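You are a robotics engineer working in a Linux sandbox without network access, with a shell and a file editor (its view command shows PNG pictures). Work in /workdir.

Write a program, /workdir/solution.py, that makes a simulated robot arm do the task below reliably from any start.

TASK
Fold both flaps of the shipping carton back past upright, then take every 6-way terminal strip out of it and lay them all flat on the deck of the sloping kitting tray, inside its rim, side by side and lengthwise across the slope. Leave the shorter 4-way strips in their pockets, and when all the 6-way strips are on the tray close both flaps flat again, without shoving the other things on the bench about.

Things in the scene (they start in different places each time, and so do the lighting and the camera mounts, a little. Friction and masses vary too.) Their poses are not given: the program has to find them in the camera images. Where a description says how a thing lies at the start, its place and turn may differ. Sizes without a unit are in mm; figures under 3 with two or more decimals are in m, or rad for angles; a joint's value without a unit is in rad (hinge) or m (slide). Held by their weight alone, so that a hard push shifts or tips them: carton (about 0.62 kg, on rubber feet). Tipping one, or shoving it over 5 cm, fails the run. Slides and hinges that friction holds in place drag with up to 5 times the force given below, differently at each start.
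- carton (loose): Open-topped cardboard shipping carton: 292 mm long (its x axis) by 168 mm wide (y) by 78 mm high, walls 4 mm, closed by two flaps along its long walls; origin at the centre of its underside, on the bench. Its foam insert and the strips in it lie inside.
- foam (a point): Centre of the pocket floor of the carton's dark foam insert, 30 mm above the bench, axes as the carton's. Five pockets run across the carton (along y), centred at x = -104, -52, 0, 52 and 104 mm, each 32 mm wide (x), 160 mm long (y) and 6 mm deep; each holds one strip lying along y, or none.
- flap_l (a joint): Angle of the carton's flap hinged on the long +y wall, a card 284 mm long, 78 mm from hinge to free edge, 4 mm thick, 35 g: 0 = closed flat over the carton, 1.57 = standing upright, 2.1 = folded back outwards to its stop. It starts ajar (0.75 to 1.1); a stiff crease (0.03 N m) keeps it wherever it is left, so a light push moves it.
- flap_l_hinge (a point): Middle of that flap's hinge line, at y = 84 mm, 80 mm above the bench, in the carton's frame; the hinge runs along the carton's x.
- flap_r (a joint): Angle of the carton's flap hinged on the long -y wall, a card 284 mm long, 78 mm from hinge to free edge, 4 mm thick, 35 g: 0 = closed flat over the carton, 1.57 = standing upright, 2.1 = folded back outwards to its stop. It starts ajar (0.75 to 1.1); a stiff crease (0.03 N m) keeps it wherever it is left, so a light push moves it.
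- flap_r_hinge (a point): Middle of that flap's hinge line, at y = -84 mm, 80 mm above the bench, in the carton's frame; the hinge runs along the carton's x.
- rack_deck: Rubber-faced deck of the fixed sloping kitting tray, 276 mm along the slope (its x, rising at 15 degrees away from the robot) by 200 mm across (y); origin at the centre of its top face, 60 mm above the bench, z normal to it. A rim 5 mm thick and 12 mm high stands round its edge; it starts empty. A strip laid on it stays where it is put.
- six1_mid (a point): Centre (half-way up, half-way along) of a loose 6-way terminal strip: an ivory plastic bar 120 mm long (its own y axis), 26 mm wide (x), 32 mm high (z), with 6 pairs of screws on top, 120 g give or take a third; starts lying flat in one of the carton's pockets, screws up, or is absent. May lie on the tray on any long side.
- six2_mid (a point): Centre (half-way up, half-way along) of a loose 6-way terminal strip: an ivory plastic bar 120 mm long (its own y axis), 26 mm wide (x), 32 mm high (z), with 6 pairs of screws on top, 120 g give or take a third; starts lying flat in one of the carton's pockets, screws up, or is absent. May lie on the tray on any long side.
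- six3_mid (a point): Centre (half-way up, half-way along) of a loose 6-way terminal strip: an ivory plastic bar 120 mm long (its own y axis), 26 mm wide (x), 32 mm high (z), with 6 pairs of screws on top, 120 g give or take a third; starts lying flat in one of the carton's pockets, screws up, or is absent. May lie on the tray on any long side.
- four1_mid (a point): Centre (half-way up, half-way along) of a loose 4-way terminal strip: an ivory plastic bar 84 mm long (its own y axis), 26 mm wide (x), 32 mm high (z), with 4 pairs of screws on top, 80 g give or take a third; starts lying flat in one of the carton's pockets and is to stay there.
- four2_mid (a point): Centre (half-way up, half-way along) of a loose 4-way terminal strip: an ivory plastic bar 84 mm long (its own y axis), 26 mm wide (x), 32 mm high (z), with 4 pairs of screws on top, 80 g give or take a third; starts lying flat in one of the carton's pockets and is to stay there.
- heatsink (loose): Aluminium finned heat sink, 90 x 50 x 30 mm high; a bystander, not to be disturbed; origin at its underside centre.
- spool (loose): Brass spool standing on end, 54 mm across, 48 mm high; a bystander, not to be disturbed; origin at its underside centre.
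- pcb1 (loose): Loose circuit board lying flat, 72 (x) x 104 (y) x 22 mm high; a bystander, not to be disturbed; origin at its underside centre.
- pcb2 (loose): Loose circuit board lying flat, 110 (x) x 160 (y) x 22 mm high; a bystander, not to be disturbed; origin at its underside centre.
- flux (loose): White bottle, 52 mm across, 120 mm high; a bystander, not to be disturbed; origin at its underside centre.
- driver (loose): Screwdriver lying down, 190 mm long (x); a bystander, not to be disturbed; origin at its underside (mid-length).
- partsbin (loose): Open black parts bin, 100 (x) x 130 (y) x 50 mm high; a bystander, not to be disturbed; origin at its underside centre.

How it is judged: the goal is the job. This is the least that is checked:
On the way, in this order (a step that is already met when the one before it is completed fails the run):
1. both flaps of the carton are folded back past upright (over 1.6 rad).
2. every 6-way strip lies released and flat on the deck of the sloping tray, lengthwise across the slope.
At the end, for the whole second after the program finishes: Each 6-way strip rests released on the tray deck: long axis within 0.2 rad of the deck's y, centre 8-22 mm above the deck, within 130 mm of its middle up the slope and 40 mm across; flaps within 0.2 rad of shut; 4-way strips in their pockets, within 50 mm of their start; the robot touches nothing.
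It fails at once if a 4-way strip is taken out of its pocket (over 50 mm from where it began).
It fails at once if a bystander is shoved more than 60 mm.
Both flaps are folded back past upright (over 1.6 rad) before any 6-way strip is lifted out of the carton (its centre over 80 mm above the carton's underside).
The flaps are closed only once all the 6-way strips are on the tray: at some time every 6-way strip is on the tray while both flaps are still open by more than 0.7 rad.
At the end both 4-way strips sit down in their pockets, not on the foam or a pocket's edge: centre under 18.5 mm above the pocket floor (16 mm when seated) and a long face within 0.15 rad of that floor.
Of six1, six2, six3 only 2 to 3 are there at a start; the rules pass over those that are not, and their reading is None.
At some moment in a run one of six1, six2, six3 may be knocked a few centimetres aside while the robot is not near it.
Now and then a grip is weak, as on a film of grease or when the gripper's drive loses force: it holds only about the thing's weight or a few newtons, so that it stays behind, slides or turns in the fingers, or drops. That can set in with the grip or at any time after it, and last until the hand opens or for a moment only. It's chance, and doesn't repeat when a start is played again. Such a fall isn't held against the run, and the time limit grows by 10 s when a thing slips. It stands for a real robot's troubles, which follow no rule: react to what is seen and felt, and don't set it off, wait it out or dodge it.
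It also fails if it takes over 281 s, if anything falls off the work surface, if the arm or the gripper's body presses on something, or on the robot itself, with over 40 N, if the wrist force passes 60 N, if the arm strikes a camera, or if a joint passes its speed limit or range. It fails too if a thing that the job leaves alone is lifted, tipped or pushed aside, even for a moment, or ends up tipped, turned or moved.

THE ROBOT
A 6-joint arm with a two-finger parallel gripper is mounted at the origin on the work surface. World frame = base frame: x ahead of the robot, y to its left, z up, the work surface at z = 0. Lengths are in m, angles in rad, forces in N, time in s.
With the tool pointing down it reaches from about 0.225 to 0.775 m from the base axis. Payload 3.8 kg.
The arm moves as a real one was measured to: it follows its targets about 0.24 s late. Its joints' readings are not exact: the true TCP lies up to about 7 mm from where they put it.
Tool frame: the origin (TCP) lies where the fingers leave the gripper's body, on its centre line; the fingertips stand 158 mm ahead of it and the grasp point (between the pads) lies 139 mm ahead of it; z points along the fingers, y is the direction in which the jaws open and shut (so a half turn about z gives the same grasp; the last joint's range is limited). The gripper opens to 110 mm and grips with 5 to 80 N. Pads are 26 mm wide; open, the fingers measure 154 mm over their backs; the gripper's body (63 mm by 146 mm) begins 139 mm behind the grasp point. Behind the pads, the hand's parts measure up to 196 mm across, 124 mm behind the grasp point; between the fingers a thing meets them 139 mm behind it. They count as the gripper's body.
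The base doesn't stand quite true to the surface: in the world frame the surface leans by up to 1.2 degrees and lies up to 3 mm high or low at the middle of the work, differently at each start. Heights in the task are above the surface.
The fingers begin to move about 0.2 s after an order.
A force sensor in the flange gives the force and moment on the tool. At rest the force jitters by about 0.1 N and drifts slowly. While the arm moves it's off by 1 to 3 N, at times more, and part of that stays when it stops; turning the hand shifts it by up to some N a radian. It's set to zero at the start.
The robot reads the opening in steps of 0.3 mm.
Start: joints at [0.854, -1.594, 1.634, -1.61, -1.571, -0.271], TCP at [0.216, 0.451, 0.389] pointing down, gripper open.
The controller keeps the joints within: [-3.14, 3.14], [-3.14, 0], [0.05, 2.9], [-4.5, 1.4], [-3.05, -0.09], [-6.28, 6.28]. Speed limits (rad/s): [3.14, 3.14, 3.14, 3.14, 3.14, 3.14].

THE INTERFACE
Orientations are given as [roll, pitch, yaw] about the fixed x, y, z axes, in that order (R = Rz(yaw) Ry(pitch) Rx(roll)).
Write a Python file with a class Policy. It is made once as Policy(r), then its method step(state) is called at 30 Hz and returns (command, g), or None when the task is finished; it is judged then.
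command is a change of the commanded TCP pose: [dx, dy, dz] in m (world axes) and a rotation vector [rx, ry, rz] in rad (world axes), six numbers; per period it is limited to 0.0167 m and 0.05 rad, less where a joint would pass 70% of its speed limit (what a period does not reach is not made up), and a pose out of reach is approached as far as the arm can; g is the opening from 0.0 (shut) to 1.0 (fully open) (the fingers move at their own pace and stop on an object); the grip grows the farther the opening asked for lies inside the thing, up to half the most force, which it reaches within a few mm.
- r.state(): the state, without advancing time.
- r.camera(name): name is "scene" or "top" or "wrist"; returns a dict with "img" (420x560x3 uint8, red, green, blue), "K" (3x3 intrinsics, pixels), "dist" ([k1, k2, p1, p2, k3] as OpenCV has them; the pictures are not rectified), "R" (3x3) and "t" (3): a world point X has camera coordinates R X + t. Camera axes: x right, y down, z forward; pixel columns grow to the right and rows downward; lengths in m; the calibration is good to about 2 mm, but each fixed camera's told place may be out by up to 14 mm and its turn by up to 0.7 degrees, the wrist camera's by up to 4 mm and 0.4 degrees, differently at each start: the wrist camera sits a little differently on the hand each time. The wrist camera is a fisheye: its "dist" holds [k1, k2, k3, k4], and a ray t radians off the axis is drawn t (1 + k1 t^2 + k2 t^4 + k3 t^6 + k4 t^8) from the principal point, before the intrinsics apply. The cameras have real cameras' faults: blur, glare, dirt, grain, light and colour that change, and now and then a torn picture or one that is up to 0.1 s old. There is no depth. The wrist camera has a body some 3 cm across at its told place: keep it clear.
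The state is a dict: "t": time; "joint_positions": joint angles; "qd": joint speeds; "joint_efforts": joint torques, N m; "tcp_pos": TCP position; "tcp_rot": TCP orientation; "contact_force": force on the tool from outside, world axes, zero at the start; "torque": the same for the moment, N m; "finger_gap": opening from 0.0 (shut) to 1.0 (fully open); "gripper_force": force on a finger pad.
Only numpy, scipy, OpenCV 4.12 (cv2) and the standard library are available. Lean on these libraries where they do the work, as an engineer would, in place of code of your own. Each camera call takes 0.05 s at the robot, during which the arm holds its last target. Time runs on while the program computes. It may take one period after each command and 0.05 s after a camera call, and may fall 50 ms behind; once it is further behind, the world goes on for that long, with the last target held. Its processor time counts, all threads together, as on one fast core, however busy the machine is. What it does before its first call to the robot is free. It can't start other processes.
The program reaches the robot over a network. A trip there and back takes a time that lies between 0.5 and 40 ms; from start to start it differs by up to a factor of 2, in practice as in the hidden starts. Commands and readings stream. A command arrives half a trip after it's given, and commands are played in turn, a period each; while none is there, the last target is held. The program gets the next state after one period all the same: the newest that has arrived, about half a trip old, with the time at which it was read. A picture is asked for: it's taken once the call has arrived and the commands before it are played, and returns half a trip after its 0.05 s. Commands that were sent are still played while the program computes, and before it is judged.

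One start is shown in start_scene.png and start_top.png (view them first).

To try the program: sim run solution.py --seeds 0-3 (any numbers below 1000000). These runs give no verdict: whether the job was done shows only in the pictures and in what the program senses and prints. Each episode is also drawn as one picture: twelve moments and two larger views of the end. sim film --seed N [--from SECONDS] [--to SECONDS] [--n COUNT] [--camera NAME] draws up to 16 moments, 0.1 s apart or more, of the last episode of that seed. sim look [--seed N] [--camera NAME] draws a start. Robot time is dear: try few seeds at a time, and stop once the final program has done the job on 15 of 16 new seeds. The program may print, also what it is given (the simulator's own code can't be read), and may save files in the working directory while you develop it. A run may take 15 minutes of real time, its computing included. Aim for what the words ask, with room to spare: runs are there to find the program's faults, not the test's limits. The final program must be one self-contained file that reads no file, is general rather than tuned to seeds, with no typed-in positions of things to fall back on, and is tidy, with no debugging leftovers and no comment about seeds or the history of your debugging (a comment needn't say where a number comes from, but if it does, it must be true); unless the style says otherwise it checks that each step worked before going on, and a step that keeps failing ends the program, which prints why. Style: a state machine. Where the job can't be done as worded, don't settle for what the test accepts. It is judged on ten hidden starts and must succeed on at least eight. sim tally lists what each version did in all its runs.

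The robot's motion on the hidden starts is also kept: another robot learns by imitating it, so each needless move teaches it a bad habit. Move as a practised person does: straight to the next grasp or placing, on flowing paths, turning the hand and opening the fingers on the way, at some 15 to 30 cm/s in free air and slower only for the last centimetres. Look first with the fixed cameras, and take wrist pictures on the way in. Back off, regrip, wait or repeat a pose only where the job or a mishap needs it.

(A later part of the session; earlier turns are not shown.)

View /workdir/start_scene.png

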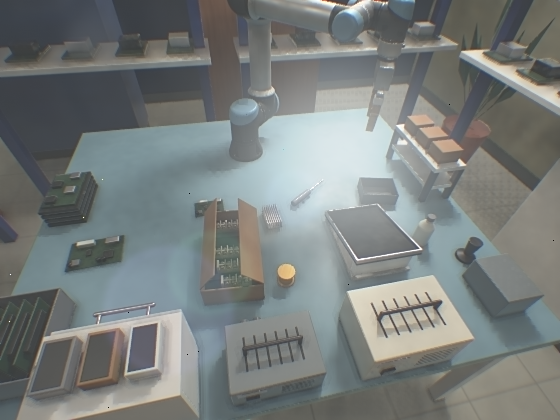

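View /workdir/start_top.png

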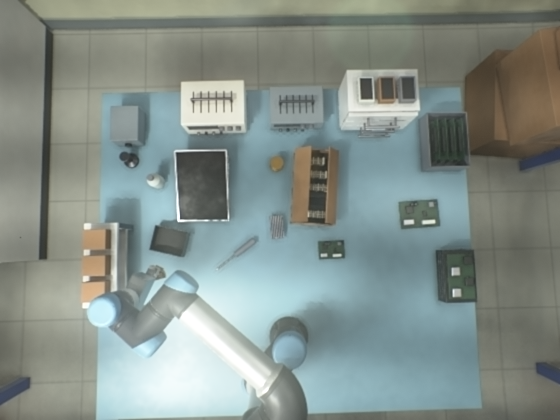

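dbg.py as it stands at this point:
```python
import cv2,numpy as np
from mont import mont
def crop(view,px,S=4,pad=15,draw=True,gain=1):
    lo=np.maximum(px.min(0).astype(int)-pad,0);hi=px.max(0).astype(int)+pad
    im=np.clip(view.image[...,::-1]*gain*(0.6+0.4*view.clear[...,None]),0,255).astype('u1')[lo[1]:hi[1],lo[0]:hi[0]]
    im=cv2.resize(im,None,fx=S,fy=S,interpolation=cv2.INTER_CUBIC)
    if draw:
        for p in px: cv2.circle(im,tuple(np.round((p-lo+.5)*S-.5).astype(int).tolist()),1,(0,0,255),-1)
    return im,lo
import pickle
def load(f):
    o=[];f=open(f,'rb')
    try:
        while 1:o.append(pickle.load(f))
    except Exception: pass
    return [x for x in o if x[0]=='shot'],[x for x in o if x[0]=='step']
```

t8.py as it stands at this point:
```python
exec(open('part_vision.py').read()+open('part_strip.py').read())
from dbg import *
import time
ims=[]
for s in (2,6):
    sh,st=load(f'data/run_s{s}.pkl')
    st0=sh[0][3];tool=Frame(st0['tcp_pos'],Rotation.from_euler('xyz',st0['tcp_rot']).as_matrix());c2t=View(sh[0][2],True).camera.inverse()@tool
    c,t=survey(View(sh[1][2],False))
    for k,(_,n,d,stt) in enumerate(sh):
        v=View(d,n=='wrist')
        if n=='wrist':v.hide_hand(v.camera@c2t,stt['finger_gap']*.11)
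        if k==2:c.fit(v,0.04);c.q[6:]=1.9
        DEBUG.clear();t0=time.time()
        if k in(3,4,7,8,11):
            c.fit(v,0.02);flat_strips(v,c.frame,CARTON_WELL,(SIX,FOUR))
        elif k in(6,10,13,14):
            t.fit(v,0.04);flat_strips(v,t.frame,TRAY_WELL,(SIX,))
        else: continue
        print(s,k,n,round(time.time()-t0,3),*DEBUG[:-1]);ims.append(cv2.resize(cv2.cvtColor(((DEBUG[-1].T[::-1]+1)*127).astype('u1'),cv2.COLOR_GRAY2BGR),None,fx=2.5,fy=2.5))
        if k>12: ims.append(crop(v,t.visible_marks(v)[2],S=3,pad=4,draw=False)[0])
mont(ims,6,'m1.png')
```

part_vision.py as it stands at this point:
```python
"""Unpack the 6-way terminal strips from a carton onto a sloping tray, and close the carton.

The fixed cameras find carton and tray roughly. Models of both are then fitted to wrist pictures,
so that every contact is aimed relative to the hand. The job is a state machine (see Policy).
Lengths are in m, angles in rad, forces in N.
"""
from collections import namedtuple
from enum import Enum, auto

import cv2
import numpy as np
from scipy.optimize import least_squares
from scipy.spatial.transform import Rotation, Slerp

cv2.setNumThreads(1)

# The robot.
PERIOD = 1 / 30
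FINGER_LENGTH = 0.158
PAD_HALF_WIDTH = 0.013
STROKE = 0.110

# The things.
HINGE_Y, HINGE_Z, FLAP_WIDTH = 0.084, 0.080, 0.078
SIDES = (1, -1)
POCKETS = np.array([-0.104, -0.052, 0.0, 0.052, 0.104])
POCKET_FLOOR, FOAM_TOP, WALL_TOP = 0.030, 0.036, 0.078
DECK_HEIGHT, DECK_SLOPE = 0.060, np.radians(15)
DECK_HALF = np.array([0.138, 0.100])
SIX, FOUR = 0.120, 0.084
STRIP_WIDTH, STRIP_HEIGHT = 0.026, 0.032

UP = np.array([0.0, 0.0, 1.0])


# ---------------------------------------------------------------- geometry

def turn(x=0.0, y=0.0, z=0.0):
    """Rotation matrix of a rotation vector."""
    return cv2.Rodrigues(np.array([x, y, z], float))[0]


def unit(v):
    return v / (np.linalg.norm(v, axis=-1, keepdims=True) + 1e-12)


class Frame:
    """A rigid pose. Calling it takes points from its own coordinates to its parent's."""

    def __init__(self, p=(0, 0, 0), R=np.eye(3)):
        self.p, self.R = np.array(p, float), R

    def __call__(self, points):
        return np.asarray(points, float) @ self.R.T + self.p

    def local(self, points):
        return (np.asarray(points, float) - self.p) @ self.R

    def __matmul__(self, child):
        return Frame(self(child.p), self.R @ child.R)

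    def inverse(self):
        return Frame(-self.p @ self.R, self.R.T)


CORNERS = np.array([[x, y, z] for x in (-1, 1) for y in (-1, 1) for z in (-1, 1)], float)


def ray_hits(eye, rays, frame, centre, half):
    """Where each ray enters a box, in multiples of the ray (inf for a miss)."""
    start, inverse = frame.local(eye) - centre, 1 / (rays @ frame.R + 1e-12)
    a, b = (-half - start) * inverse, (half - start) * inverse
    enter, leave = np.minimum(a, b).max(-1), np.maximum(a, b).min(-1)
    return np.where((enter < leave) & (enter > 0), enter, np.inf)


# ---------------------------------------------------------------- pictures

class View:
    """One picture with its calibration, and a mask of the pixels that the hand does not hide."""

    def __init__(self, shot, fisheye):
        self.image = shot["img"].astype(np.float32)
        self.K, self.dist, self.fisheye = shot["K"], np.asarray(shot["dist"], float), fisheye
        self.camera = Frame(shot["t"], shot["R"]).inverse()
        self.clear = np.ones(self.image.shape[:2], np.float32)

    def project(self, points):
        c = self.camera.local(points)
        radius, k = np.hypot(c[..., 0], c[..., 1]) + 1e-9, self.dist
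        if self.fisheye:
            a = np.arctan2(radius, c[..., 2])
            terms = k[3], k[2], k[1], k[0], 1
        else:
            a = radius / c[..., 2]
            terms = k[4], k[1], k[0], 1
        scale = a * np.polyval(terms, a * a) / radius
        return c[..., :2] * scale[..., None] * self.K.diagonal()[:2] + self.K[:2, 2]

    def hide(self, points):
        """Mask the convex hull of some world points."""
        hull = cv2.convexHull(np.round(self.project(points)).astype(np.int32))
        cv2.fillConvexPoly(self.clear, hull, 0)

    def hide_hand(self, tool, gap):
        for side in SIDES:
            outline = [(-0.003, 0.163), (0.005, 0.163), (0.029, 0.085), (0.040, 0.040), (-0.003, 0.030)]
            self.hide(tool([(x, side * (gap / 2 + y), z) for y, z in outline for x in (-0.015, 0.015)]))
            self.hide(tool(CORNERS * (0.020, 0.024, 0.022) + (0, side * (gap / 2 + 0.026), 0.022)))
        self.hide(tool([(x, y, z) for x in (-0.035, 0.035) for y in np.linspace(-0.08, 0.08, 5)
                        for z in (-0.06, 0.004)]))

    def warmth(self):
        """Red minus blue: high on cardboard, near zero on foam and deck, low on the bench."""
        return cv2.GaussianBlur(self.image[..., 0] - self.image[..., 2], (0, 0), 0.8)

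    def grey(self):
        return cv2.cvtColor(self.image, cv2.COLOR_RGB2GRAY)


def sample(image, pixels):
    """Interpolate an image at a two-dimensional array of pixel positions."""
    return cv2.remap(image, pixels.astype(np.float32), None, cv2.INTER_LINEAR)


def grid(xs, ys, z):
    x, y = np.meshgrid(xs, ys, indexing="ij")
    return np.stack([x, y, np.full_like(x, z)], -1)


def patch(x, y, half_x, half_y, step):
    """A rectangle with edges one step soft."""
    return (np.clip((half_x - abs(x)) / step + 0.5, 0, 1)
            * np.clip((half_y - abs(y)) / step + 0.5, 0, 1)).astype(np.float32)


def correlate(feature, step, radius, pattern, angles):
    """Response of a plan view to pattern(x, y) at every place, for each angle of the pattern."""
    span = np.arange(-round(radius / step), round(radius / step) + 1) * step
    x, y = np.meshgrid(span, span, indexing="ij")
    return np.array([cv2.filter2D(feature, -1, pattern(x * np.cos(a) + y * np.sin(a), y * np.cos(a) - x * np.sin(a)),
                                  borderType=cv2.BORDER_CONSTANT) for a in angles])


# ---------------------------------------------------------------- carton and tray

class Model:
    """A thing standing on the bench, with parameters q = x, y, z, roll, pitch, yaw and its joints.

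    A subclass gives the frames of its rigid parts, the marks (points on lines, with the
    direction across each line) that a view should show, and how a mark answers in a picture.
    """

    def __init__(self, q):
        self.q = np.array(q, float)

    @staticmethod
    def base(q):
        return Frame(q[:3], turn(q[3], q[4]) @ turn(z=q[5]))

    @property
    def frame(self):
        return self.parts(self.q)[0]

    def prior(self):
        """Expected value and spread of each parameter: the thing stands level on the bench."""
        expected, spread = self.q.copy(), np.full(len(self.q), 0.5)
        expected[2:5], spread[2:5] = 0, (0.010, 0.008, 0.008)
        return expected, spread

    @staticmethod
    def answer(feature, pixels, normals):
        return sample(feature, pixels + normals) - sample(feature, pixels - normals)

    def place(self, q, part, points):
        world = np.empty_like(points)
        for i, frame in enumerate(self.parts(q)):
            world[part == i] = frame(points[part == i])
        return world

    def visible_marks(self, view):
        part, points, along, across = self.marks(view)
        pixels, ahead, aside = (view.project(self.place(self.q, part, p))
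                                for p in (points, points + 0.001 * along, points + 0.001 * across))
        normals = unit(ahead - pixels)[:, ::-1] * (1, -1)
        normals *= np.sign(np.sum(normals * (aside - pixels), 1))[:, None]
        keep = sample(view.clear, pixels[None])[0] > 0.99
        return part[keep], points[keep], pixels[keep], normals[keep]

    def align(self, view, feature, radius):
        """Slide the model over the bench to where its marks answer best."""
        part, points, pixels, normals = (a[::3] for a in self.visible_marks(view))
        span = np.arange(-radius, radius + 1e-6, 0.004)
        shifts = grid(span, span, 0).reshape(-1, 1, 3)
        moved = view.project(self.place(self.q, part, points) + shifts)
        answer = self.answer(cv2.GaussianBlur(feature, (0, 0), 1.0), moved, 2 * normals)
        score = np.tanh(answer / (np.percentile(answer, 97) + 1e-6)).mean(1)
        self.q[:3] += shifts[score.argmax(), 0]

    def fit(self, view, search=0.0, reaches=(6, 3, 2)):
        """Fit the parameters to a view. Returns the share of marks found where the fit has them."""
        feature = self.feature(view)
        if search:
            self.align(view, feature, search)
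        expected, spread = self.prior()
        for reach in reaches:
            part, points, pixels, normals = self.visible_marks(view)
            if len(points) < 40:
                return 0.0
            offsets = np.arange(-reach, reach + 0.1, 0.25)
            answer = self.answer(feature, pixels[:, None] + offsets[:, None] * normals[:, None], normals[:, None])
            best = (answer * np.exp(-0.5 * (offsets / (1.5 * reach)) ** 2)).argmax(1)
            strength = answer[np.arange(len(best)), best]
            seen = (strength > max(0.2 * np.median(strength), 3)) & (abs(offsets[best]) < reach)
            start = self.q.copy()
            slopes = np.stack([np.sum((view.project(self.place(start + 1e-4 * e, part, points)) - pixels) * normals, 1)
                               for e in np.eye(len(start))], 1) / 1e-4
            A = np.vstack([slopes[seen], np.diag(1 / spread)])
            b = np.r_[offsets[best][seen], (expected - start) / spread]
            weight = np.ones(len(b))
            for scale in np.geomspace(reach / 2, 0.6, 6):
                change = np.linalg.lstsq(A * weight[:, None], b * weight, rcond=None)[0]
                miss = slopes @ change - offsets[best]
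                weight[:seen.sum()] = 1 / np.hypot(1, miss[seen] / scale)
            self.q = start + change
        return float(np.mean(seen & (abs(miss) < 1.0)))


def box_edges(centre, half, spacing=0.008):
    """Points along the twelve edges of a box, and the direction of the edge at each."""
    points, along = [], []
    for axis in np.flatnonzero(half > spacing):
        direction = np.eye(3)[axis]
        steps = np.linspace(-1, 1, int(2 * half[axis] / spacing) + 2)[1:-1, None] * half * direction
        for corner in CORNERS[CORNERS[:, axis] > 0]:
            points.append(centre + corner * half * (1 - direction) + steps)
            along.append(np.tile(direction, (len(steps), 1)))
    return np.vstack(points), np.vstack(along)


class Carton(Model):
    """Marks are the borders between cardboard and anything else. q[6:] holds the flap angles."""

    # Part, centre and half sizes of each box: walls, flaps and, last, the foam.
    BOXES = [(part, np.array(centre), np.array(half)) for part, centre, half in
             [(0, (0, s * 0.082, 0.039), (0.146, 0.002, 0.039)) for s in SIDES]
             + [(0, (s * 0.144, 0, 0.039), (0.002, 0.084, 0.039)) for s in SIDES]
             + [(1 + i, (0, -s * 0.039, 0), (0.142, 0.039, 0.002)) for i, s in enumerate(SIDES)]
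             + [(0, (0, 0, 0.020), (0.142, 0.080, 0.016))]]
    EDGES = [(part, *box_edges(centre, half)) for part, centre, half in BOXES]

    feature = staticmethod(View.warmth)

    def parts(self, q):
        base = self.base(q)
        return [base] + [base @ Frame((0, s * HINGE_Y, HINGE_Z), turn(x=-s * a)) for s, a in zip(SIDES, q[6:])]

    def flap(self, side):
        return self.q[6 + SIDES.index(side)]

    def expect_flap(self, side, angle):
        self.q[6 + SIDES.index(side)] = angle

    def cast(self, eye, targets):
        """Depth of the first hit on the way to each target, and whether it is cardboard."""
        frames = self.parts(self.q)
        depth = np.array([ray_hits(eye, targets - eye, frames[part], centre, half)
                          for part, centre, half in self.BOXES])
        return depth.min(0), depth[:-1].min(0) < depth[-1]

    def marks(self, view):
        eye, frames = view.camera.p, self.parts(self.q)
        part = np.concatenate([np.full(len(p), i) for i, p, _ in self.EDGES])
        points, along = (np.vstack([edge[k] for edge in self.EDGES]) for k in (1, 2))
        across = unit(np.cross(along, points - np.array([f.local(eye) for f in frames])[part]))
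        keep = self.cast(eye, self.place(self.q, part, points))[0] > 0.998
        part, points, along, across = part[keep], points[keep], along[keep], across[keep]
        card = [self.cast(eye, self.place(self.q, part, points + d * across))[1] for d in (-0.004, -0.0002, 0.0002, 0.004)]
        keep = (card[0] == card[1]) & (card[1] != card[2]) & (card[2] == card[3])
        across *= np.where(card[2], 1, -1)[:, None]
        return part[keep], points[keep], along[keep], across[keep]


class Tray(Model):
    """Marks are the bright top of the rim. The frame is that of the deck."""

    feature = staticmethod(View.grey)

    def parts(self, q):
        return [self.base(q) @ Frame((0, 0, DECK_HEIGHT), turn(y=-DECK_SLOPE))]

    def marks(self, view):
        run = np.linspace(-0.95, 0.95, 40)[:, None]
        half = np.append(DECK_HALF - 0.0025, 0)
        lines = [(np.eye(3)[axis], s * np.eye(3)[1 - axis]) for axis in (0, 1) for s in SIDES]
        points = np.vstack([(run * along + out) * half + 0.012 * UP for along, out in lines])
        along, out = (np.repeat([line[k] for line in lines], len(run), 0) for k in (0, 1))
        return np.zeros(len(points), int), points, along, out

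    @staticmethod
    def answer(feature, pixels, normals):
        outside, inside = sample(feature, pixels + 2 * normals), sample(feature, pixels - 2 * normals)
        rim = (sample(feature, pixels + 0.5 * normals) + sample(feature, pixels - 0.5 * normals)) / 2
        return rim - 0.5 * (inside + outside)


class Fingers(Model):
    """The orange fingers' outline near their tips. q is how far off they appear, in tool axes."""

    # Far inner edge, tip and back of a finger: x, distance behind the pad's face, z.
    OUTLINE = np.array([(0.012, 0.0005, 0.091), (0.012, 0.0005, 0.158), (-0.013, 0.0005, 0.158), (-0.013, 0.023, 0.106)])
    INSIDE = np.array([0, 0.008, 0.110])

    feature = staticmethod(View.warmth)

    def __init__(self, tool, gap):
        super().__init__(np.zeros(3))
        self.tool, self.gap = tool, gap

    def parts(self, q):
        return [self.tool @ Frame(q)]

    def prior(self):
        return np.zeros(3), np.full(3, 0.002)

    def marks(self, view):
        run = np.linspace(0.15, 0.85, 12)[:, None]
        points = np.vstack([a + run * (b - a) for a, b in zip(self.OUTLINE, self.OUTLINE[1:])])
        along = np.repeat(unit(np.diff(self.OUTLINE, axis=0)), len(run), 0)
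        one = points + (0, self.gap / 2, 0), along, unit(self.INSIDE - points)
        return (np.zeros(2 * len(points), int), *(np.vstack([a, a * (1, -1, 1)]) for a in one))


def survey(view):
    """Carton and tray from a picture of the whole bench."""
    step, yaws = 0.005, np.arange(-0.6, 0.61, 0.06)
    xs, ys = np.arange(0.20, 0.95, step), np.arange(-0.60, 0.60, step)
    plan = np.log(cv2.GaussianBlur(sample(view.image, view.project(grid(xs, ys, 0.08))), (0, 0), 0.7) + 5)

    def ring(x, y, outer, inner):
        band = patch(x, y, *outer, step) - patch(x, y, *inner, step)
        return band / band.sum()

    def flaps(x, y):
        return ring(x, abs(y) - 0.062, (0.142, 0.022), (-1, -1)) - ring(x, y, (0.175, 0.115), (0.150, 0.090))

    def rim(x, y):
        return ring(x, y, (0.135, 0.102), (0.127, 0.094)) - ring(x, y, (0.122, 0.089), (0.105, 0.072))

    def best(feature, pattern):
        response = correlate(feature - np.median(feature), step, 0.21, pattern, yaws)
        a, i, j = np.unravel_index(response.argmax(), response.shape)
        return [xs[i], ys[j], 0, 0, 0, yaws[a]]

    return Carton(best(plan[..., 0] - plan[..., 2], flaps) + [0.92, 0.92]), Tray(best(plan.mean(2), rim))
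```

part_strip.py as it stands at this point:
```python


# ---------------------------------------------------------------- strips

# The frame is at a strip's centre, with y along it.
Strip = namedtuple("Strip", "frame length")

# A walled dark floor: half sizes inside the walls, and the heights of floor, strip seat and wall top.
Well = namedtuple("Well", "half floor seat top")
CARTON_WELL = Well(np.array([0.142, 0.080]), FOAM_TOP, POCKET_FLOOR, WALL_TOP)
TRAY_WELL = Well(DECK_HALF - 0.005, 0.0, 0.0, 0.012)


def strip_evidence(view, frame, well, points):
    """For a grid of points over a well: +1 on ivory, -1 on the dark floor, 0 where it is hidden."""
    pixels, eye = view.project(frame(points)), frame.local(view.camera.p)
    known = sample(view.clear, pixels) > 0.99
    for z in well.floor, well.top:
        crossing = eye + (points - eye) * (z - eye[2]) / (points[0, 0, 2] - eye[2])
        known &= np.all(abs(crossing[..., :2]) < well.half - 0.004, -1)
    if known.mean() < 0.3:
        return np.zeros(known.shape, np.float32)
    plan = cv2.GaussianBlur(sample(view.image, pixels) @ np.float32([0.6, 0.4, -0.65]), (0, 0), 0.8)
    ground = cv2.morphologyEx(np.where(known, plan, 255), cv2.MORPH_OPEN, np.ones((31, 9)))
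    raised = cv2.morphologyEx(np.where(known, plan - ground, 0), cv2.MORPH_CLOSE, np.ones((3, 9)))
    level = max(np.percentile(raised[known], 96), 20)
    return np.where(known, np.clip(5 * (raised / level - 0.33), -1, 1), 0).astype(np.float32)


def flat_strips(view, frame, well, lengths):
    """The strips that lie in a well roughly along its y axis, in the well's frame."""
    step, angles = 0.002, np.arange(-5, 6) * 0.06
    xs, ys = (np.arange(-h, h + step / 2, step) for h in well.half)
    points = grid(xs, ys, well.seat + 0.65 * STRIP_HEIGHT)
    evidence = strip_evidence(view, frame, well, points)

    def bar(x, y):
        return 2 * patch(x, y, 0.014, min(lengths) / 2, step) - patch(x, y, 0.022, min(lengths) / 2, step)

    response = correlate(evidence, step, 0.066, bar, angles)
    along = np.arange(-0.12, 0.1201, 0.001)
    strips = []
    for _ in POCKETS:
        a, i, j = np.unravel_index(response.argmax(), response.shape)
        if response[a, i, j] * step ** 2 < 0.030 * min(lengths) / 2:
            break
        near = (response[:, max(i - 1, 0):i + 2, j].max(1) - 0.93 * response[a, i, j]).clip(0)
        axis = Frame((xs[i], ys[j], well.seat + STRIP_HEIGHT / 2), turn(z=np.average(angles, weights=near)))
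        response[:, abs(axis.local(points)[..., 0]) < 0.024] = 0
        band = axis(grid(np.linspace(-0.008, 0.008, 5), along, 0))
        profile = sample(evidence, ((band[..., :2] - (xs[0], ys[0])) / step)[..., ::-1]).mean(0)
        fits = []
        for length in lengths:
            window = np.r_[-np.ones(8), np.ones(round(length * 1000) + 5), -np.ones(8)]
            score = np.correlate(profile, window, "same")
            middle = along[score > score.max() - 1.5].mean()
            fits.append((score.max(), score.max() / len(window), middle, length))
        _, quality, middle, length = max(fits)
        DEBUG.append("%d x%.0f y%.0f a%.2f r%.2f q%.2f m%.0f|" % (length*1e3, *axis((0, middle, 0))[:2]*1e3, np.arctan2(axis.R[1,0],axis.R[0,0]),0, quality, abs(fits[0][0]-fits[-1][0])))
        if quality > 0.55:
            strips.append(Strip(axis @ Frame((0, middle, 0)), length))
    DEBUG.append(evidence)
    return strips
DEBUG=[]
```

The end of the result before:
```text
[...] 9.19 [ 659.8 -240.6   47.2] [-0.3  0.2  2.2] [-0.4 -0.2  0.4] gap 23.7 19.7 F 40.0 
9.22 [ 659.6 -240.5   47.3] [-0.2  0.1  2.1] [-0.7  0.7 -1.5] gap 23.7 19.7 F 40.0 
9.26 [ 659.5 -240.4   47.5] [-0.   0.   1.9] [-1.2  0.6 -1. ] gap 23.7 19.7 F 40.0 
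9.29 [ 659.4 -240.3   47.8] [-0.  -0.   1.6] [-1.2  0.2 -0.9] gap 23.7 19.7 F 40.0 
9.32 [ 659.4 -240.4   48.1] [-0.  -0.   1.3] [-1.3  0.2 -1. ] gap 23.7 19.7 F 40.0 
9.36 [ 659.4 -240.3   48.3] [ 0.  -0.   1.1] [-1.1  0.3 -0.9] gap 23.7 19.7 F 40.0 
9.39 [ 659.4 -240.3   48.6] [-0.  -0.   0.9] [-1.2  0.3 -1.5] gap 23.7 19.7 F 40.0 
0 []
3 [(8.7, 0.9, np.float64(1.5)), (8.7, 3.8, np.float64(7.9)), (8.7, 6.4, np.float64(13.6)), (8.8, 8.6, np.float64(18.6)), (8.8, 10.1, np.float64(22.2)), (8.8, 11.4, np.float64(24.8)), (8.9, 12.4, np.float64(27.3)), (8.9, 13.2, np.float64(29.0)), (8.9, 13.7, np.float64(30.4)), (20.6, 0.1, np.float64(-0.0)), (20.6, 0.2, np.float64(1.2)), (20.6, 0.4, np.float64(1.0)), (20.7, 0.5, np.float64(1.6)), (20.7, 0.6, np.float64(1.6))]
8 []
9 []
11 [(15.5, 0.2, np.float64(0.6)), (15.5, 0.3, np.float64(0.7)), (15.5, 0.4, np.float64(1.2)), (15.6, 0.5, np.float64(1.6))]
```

```bash
cd /workdir; cat > t9.py <<'E'
exec(open('part_vision.py').read()+open('part_strip.py').read())
from dbg import *
np.set_printoptions(precision=3,suppress=True,linewidth=150)
def tint(im):
    l=np.log(im+8);return np.stack([l[...,0]-l[...,1],l[...,1]-l[...,2]],-1)
ims=[]
for f in ['drop_s0','drop_s3','drop_s8','drop_s9','drop_s11','run_s2','run_s6']:
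    sh,st=load(f'data/{f}.pkl')
    st0=sh[0][3];tool=Frame(st0['tcp_pos'],Rotation.from_euler('xyz',st0['tcp_rot']).as_matrix());c2t=View(sh[0][2],True).camera.inverse()@tool
    c,t=survey(View(sh[1][2],False));V=[]
    for k,(_,n,d,stt) in enumerate(sh):
        v=View(d,n=='wrist');V.append(v)
        if n=='wrist':v.hide_hand(v.camera@c2t,stt['finger_gap']*.11)
    c.fit(V[2],0.04);c.q[6:]=1.9;v=V[3];c.fit(v)
    S=flat_strips(v,c.frame,CARTON_WELL,(SIX,FOUR))
    col=np.vstack([sample(cv2.GaussianBlur(v.image,(0,0),1),v.project((c.frame@s.frame)(grid(np.linspace(-.01,.01,6),np.linspace(-.04,.04,40),0.01)))).reshape(-1,3) for s in S])
    col=col[col[:,1]>np.percentile(col[:,1],60)];ref=np.median(tint(col),0)
    print(f,np.median(col,0),ref,'flap',np.median(tint(sample(v.image,v.project(c.parts(c.q)[1](grid(np.linspace(-.1,.1,9),np.linspace(-.06,-.02,4),0))))).reshape(-1,2),0))
    for k in (5,9):
        im=cv2.GaussianBlur(V[k].image,(0,0),0.8);T=tint(im)-ref
        d=np.hypot((T[...,0]-0.25*T[...,1].clip(0))/0.06,np.where(T[...,1]<0,T[...,1]/0.06,T[...,1]/0.14))
        p=np.clip(2-1.5*d,0,1)*np.clip(im[...,1]/np.median(col[:,1])*8-2.8,0,1)*V[k].clear
        ims+=[cv2.resize(x[70:270,150:410].astype('u1'),None,fx=1.5,fy=1.5) for x in (V[k].image[...,::-1],np.dstack([p*255]*3))]
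mont(ims,4,'m1.png')
E
python3 t9.py
```

View /workdir/m1.png

```text
drop_s0 [226.13  218.113 208.819] [0.031 0.041] flap [0.297 0.262]
drop_s3 [160.5   150.472 135.148] [0.061 0.103] flap [0.263 0.321]
drop_s8 [180.669 172.135 160.241] [0.05  0.081] flap [0.237 0.254]
drop_s9 [151.74  145.652 136.255] [0.042 0.067] flap [0.132 0.078]
drop_s11 [165.963 157.343 141.618] [0.048 0.105] flap [0.245 0.294]
run_s2 [165.115 157.395 143.858] [0.041 0.088] flap [0.088 0.068]
run_s6 [105.998 100.171  93.3  ] [0.043 0.078] flap [0.177 0.27 ]
```

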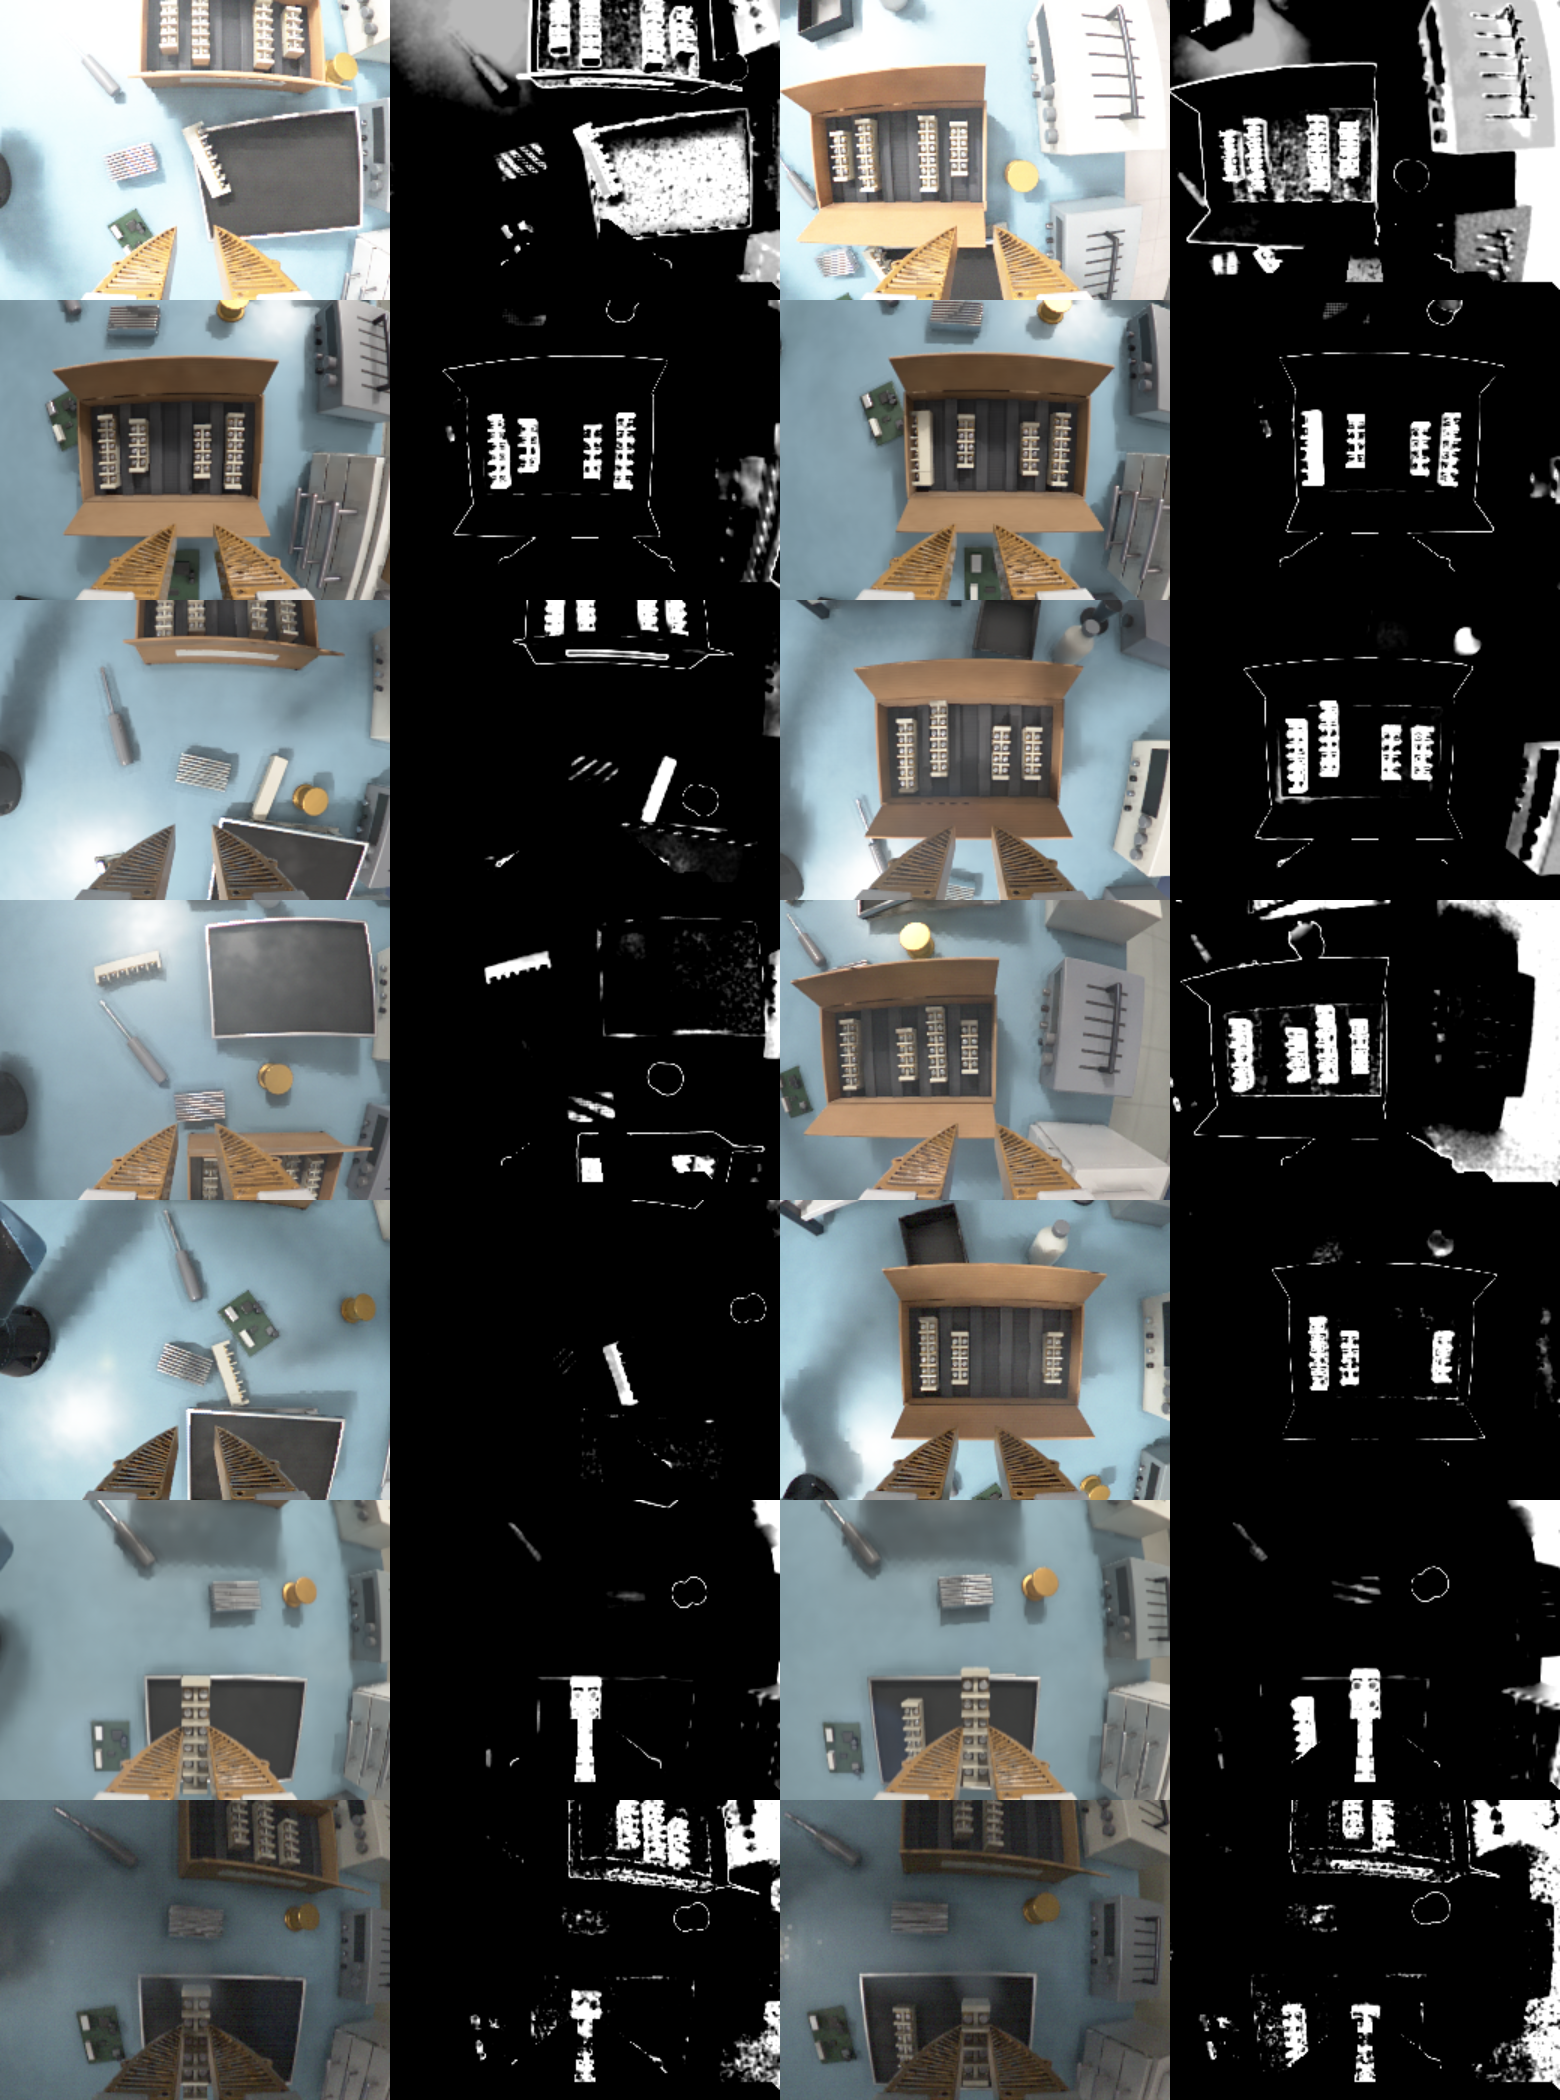

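```bash
cd /workdir; cat > part_stray.py <<'E'


# ---------------------------------------------------------------- strips that have fallen or been knocked

def tint(colours):
    """Log ratios of red to green and green to blue, which shade leaves much the same."""
    return -np.diff(np.log(colours + 8), axis=-1)


def learn_ivory(view, strips):
    """The tint of the brighter parts of some known strips."""
    face, image = grid(np.linspace(-0.01, 0.01, 6), np.linspace(-0.04, 0.04, 40), 0.01), view.smooth()
    colours = np.vstack([sample(image, view.project(s.frame(face))).reshape(-1, 3) for s in strips])
    return np.median(tint(colours[colours[:, 1] >= np.percentile(colours[:, 1], 60)]), 0)


class IvoryMap:
    """A view sorted by colour into ivory (+1), other things (-1) and unknown (0), and into bench or not."""

    def __init__(self, view, ivory, accounted_for):
        self.view, image = view, view.smooth()
        for strip in accounted_for:
            view.hide(strip.frame(CORNERS * strip.half))
        red, yellow = np.moveaxis(tint(image) - ivory, -1, 0)
        self.bench = ((red < -0.11) & (yellow < -0.08)).astype(np.float32)
        light = np.median(image[..., 1][self.bench * view.clear > 0])
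        off = np.hypot((red - 0.25 * yellow.clip(0)) / 0.06, yellow / np.where(yellow < 0, 0.06, 0.14))
        share = (np.clip(2 - 1.5 * off, 0, 1) * np.clip((image[..., 1] / light - 0.45) / 0.13, 0, 1)).astype(np.float32)
        share = cv2.morphologyEx(share * view.clear, cv2.MORPH_CLOSE, cv2.getStructuringElement(cv2.MORPH_ELLIPSE, (5, 5)))
        self.ivory = cv2.GaussianBlur((2 * share - 1) * view.clear, (0, 0), 1.2)

    def best_bar(self, centre, radius, rejected=()):
        """The likeliest strip near a point, as x, y and yaw, or None."""
        step, yaws = 0.004, np.arange(-0.9, np.pi - 0.9, np.pi / 20)
        span = np.arange(-radius - 0.07, radius + 0.07, step)
        points = grid(centre[0] + span, centre[1] + span, 0.04)

        def bar(x, y):
            core = patch(x, y, 0.012, 0.052, step)
            ring = patch(x, y, 0.032, 0.078, step) - patch(x, y, 0.022, 0.068, step)
            return (core / core.sum() - ring / ring.sum()) / 2

        response = correlate(sample(self.ivory, self.view.project(points)), step, 0.085, bar, yaws)
        allowed = np.linalg.norm(points[..., :2], axis=-1) < REACH[1]
        allowed &= np.linalg.norm(points[..., :2] - centre[:2], axis=-1) < radius
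        for place in rejected:
            allowed &= np.linalg.norm(points[..., :2] - place[:2], axis=-1) > 0.04
        a, i, j = np.unravel_index((response * allowed).argmax(), response.shape)
        DEBUG.append(response[a, i, j])
        return np.append(points[i, j, :2], yaws[a]) if response[a, i, j] > 0.35 else None

    def agreement(self, poses, length):
        """How well each bar (rows of x, y, z, yaw, pitch) matches the ivory, up to 1."""
        centre, yaw, pitch = poses[:, :3], poses[:, 3], poses[:, 4]
        axis = np.stack([-np.sin(yaw) * np.cos(pitch), np.cos(yaw) * np.cos(pitch), np.sin(pitch)], 1)
        ray = unit(centre - self.view.camera.p)
        side = np.cross(axis, ray)
        slant = abs(np.sum(axis * ray, 1)) / np.linalg.norm(side, axis=1).clip(0.3)
        reach = (length / 2 + 0.014 * slant)[:, None] * axis

        def mean(shares, beyond, offsets):
            u, v = (a.reshape(-1, 1, 1) for a in np.meshgrid(shares, offsets))
            points = centre + u * reach + np.sign(u) * beyond * axis + v * unit(side)
            return sample(self.ivory, self.view.project(points)).mean(0)

        run, core = np.linspace(-0.85, 0.85, 10), (-0.011, 0, 0.011)
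        return (0.36 * (mean(run, 0, core) - mean(run, 0, (-0.022, 0.022)))
                + 0.14 * (mean((-1, 1), -0.005, core) - mean((-1, 1), 0.005, core)))


def fit_strip(maps, guess, length):
    """The pose in space of a strip seen from several places, and how well they agree with it."""
    middle, slack = np.array([guess[0], guess[1], 0.07, guess[2], 0]), np.array([0.045, 0.045, 0.06, 0.45, 1.1])
    best = differential_evolution(
        lambda poses: -np.mean([m.agreement(poses.T, length) for m in maps], 0) + 0.03 * abs(poses[4]),
        np.column_stack([middle - slack, middle + slack]), popsize=24, maxiter=50, tol=0.002, recombination=0.9,
        polish=False, vectorized=True, updating="deferred", rng=0)
    return Strip(Frame(best.x[:3], turn(z=best.x[3]) @ turn(x=best.x[4])), length), -best.fun
E
python3 - <<'E'
s=open('part_vision.py').read()
s=s.replace("import least_squares","import differential_evolution").replace("STROKE = 0.110\n","STROKE = 0.110\nREACH = 0.24, 0.79\n")
s=s.replace('''    def warmth(self):''','''    def smooth(self):
        return cv2.GaussianBlur(self.image, (0, 0), 0.9)

    def warmth(self):''')
open('part_vision.py','w').write(s)
s=open('part_strip.py').read()
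s=s.replace('''# The frame is at a strip's centre, with y along it.
Strip = namedtuple("Strip", "frame length")
''','''class Strip:
    """The frame is at the strip's centre, with y along it."""

    def __init__(self, frame, length):
        self.frame, self.length = frame, length
        self.half = np.array([STRIP_WIDTH, length, STRIP_HEIGHT]) / 2

    def carried_by(self, parent):
        return Strip(parent @ self.frame, self.length)

''')
open('part_strip.py','w').write(s)
E
cat > t10.py <<'E'
exec(open('part_vision.py').read()+open('part_strip.py').read()+open('part_stray.py').read())
from dbg import *
import time
np.set_printoptions(precision=3,suppress=True,linewidth=150)
ims=[]
for f in ['drop_s0','drop_s3','drop_s8','drop_s9','drop_s11']:
    sh,st=load(f'data/{f}.pkl')
    st0=sh[0][3];tool=Frame(st0['tcp_pos'],Rotation.from_euler('xyz',st0['tcp_rot']).as_matrix());c2t=View(sh[0][2],True).camera.inverse()@tool
    c,t=survey(View(sh[1][2],False));V=[]
    for k,(_,n,d,stt) in enumerate(sh):
        v=View(d,n=='wrist');V.append(v)
        if n=='wrist':v.hide_hand(v.camera@c2t,stt['finger_gap']*.11)
    c.fit(V[2],0.04);c.q[6:]=1.9;v=V[3];c.fit(v)
    S=[s.carried_by(c.frame) for s in flat_strips(v,c.frame,CARTON_WELL,(SIX,FOUR))];iv=learn_ivory(v,S)
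    six=[s for s in S if s.length==SIX]
    for n,k in enumerate((4,7)):
        t0=time.time();known=[s for s in S if s not in six[:n+1]]
        M=[IvoryMap(v,iv,known) for v in V[k:k+3]]
        DEBUG.clear();g=M[0].best_bar(V[k].camera.p,0.3);t1=time.time()
        if g is None: print(f,'none',DEBUG);continue
        s,q=fit_strip(M[1:],g,SIX);s4,q4=fit_strip(M[1:],g,FOUR)
        print(f,np.array(DEBUG),g,s.frame.p,'z-bench %.3f'%(s.frame.p[2]-c.q[2]),c.frame.local(s.frame.p),'pitch %.2f q %.2f q4 %.2f'%(np.arcsin(s.frame.R[2,1]),q,q4),round(t1-t0,2),round(time.time()-t1,2))
        for m in M[1:]:
            px=m.view.project(s.frame(CORNERS*s.half));lo=px.mean(0).astype(int)-45
            for I in (m.view.image[...,::-1],np.dstack([(m.ivory+1)*127]*3)):
                im=cv2.resize(I[lo[1]:lo[1]+90,lo[0]:lo[0]+90].astype('u1'),None,fx=2.7,fy=2.7,interpolation=cv2.INTER_CUBIC)
                cv2.polylines(im,[cv2.convexHull(((px-lo+.5)*2.7).astype('i4'))],True,(0,0,255));ims.append(im)
mont(ims,8,'m1.png')
E
python3 t10.py
```

View /workdir/m1.png

```text
drop_s0 [0.706] [ 0.495 -0.036  0.2  ] [ 0.496 -0.04   0.055] z-bench 0.047 [-0.049 -0.217  0.046] pitch -0.02 q 0.49 q4 0.55 0.07 0.1
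drop_s0 [0.678] [ 0.624  0.186 -0.115] [0.623 0.174 0.066] z-bench 0.058 [0.053 0.01  0.057] pitch -0.09 q 0.39 q4 0.41 0.07 0.11
drop_s3 [0.827] [ 0.661 -0.247  0.042] [ 0.659 -0.243  0.056] z-bench 0.053 [ 0.106 -0.005  0.052] pitch 0.13 q 0.79 q4 0.72 0.07 0.12
drop_s3 [0.837] [ 0.67  -0.248  0.042] [ 0.658 -0.244  0.055] z-bench 0.052 [ 0.105 -0.006  0.05 ] pitch 0.12 q 0.69 q4 0.62 0.06 0.13
drop_s8 [0.765] [ 0.592  0.026 -0.272] [0.592 0.016 0.025] z-bench 0.021 [ 0.083 -0.319  0.02 ] pitch 0.00 q 0.72 q4 0.64 0.07 0.11
drop_s8 [0.885] [0.436 0.335 0.042] [0.439 0.347 0.054] z-bench 0.049 [-0.049  0.021  0.05 ] pitch -0.07 q 0.85 q4 0.75 0.06 0.12
drop_s9 [0.864] [0.322 0.269 1.77 ] [0.306 0.275 0.011] z-bench 0.007 [-0.26   0.403  0.007] pitch -0.16 q 0.66 q4 0.59 0.08 0.11
drop_s9 [0.841] [ 0.643 -0.097  0.042] [ 0.642 -0.096  0.056] z-bench 0.052 [0.051 0.011 0.052] pitch -0.12 q 0.74 q4 0.75 0.07 0.13
drop_s11 [0.502] [ 0.43  -0.147  0.042] [ 0.423 -0.139  0.011] z-bench 0.012 [-0.017 -0.439  0.011] pitch -0.13 q 0.66 q4 0.58 0.07 0.13
drop_s11 [0.873] [ 0.388  0.303 -0.115] [0.386 0.305 0.048] z-bench 0.050 [-0.105 -0.002  0.052] pitch 0.11 q 0.82 q4 0.75 0.07 0.1
```

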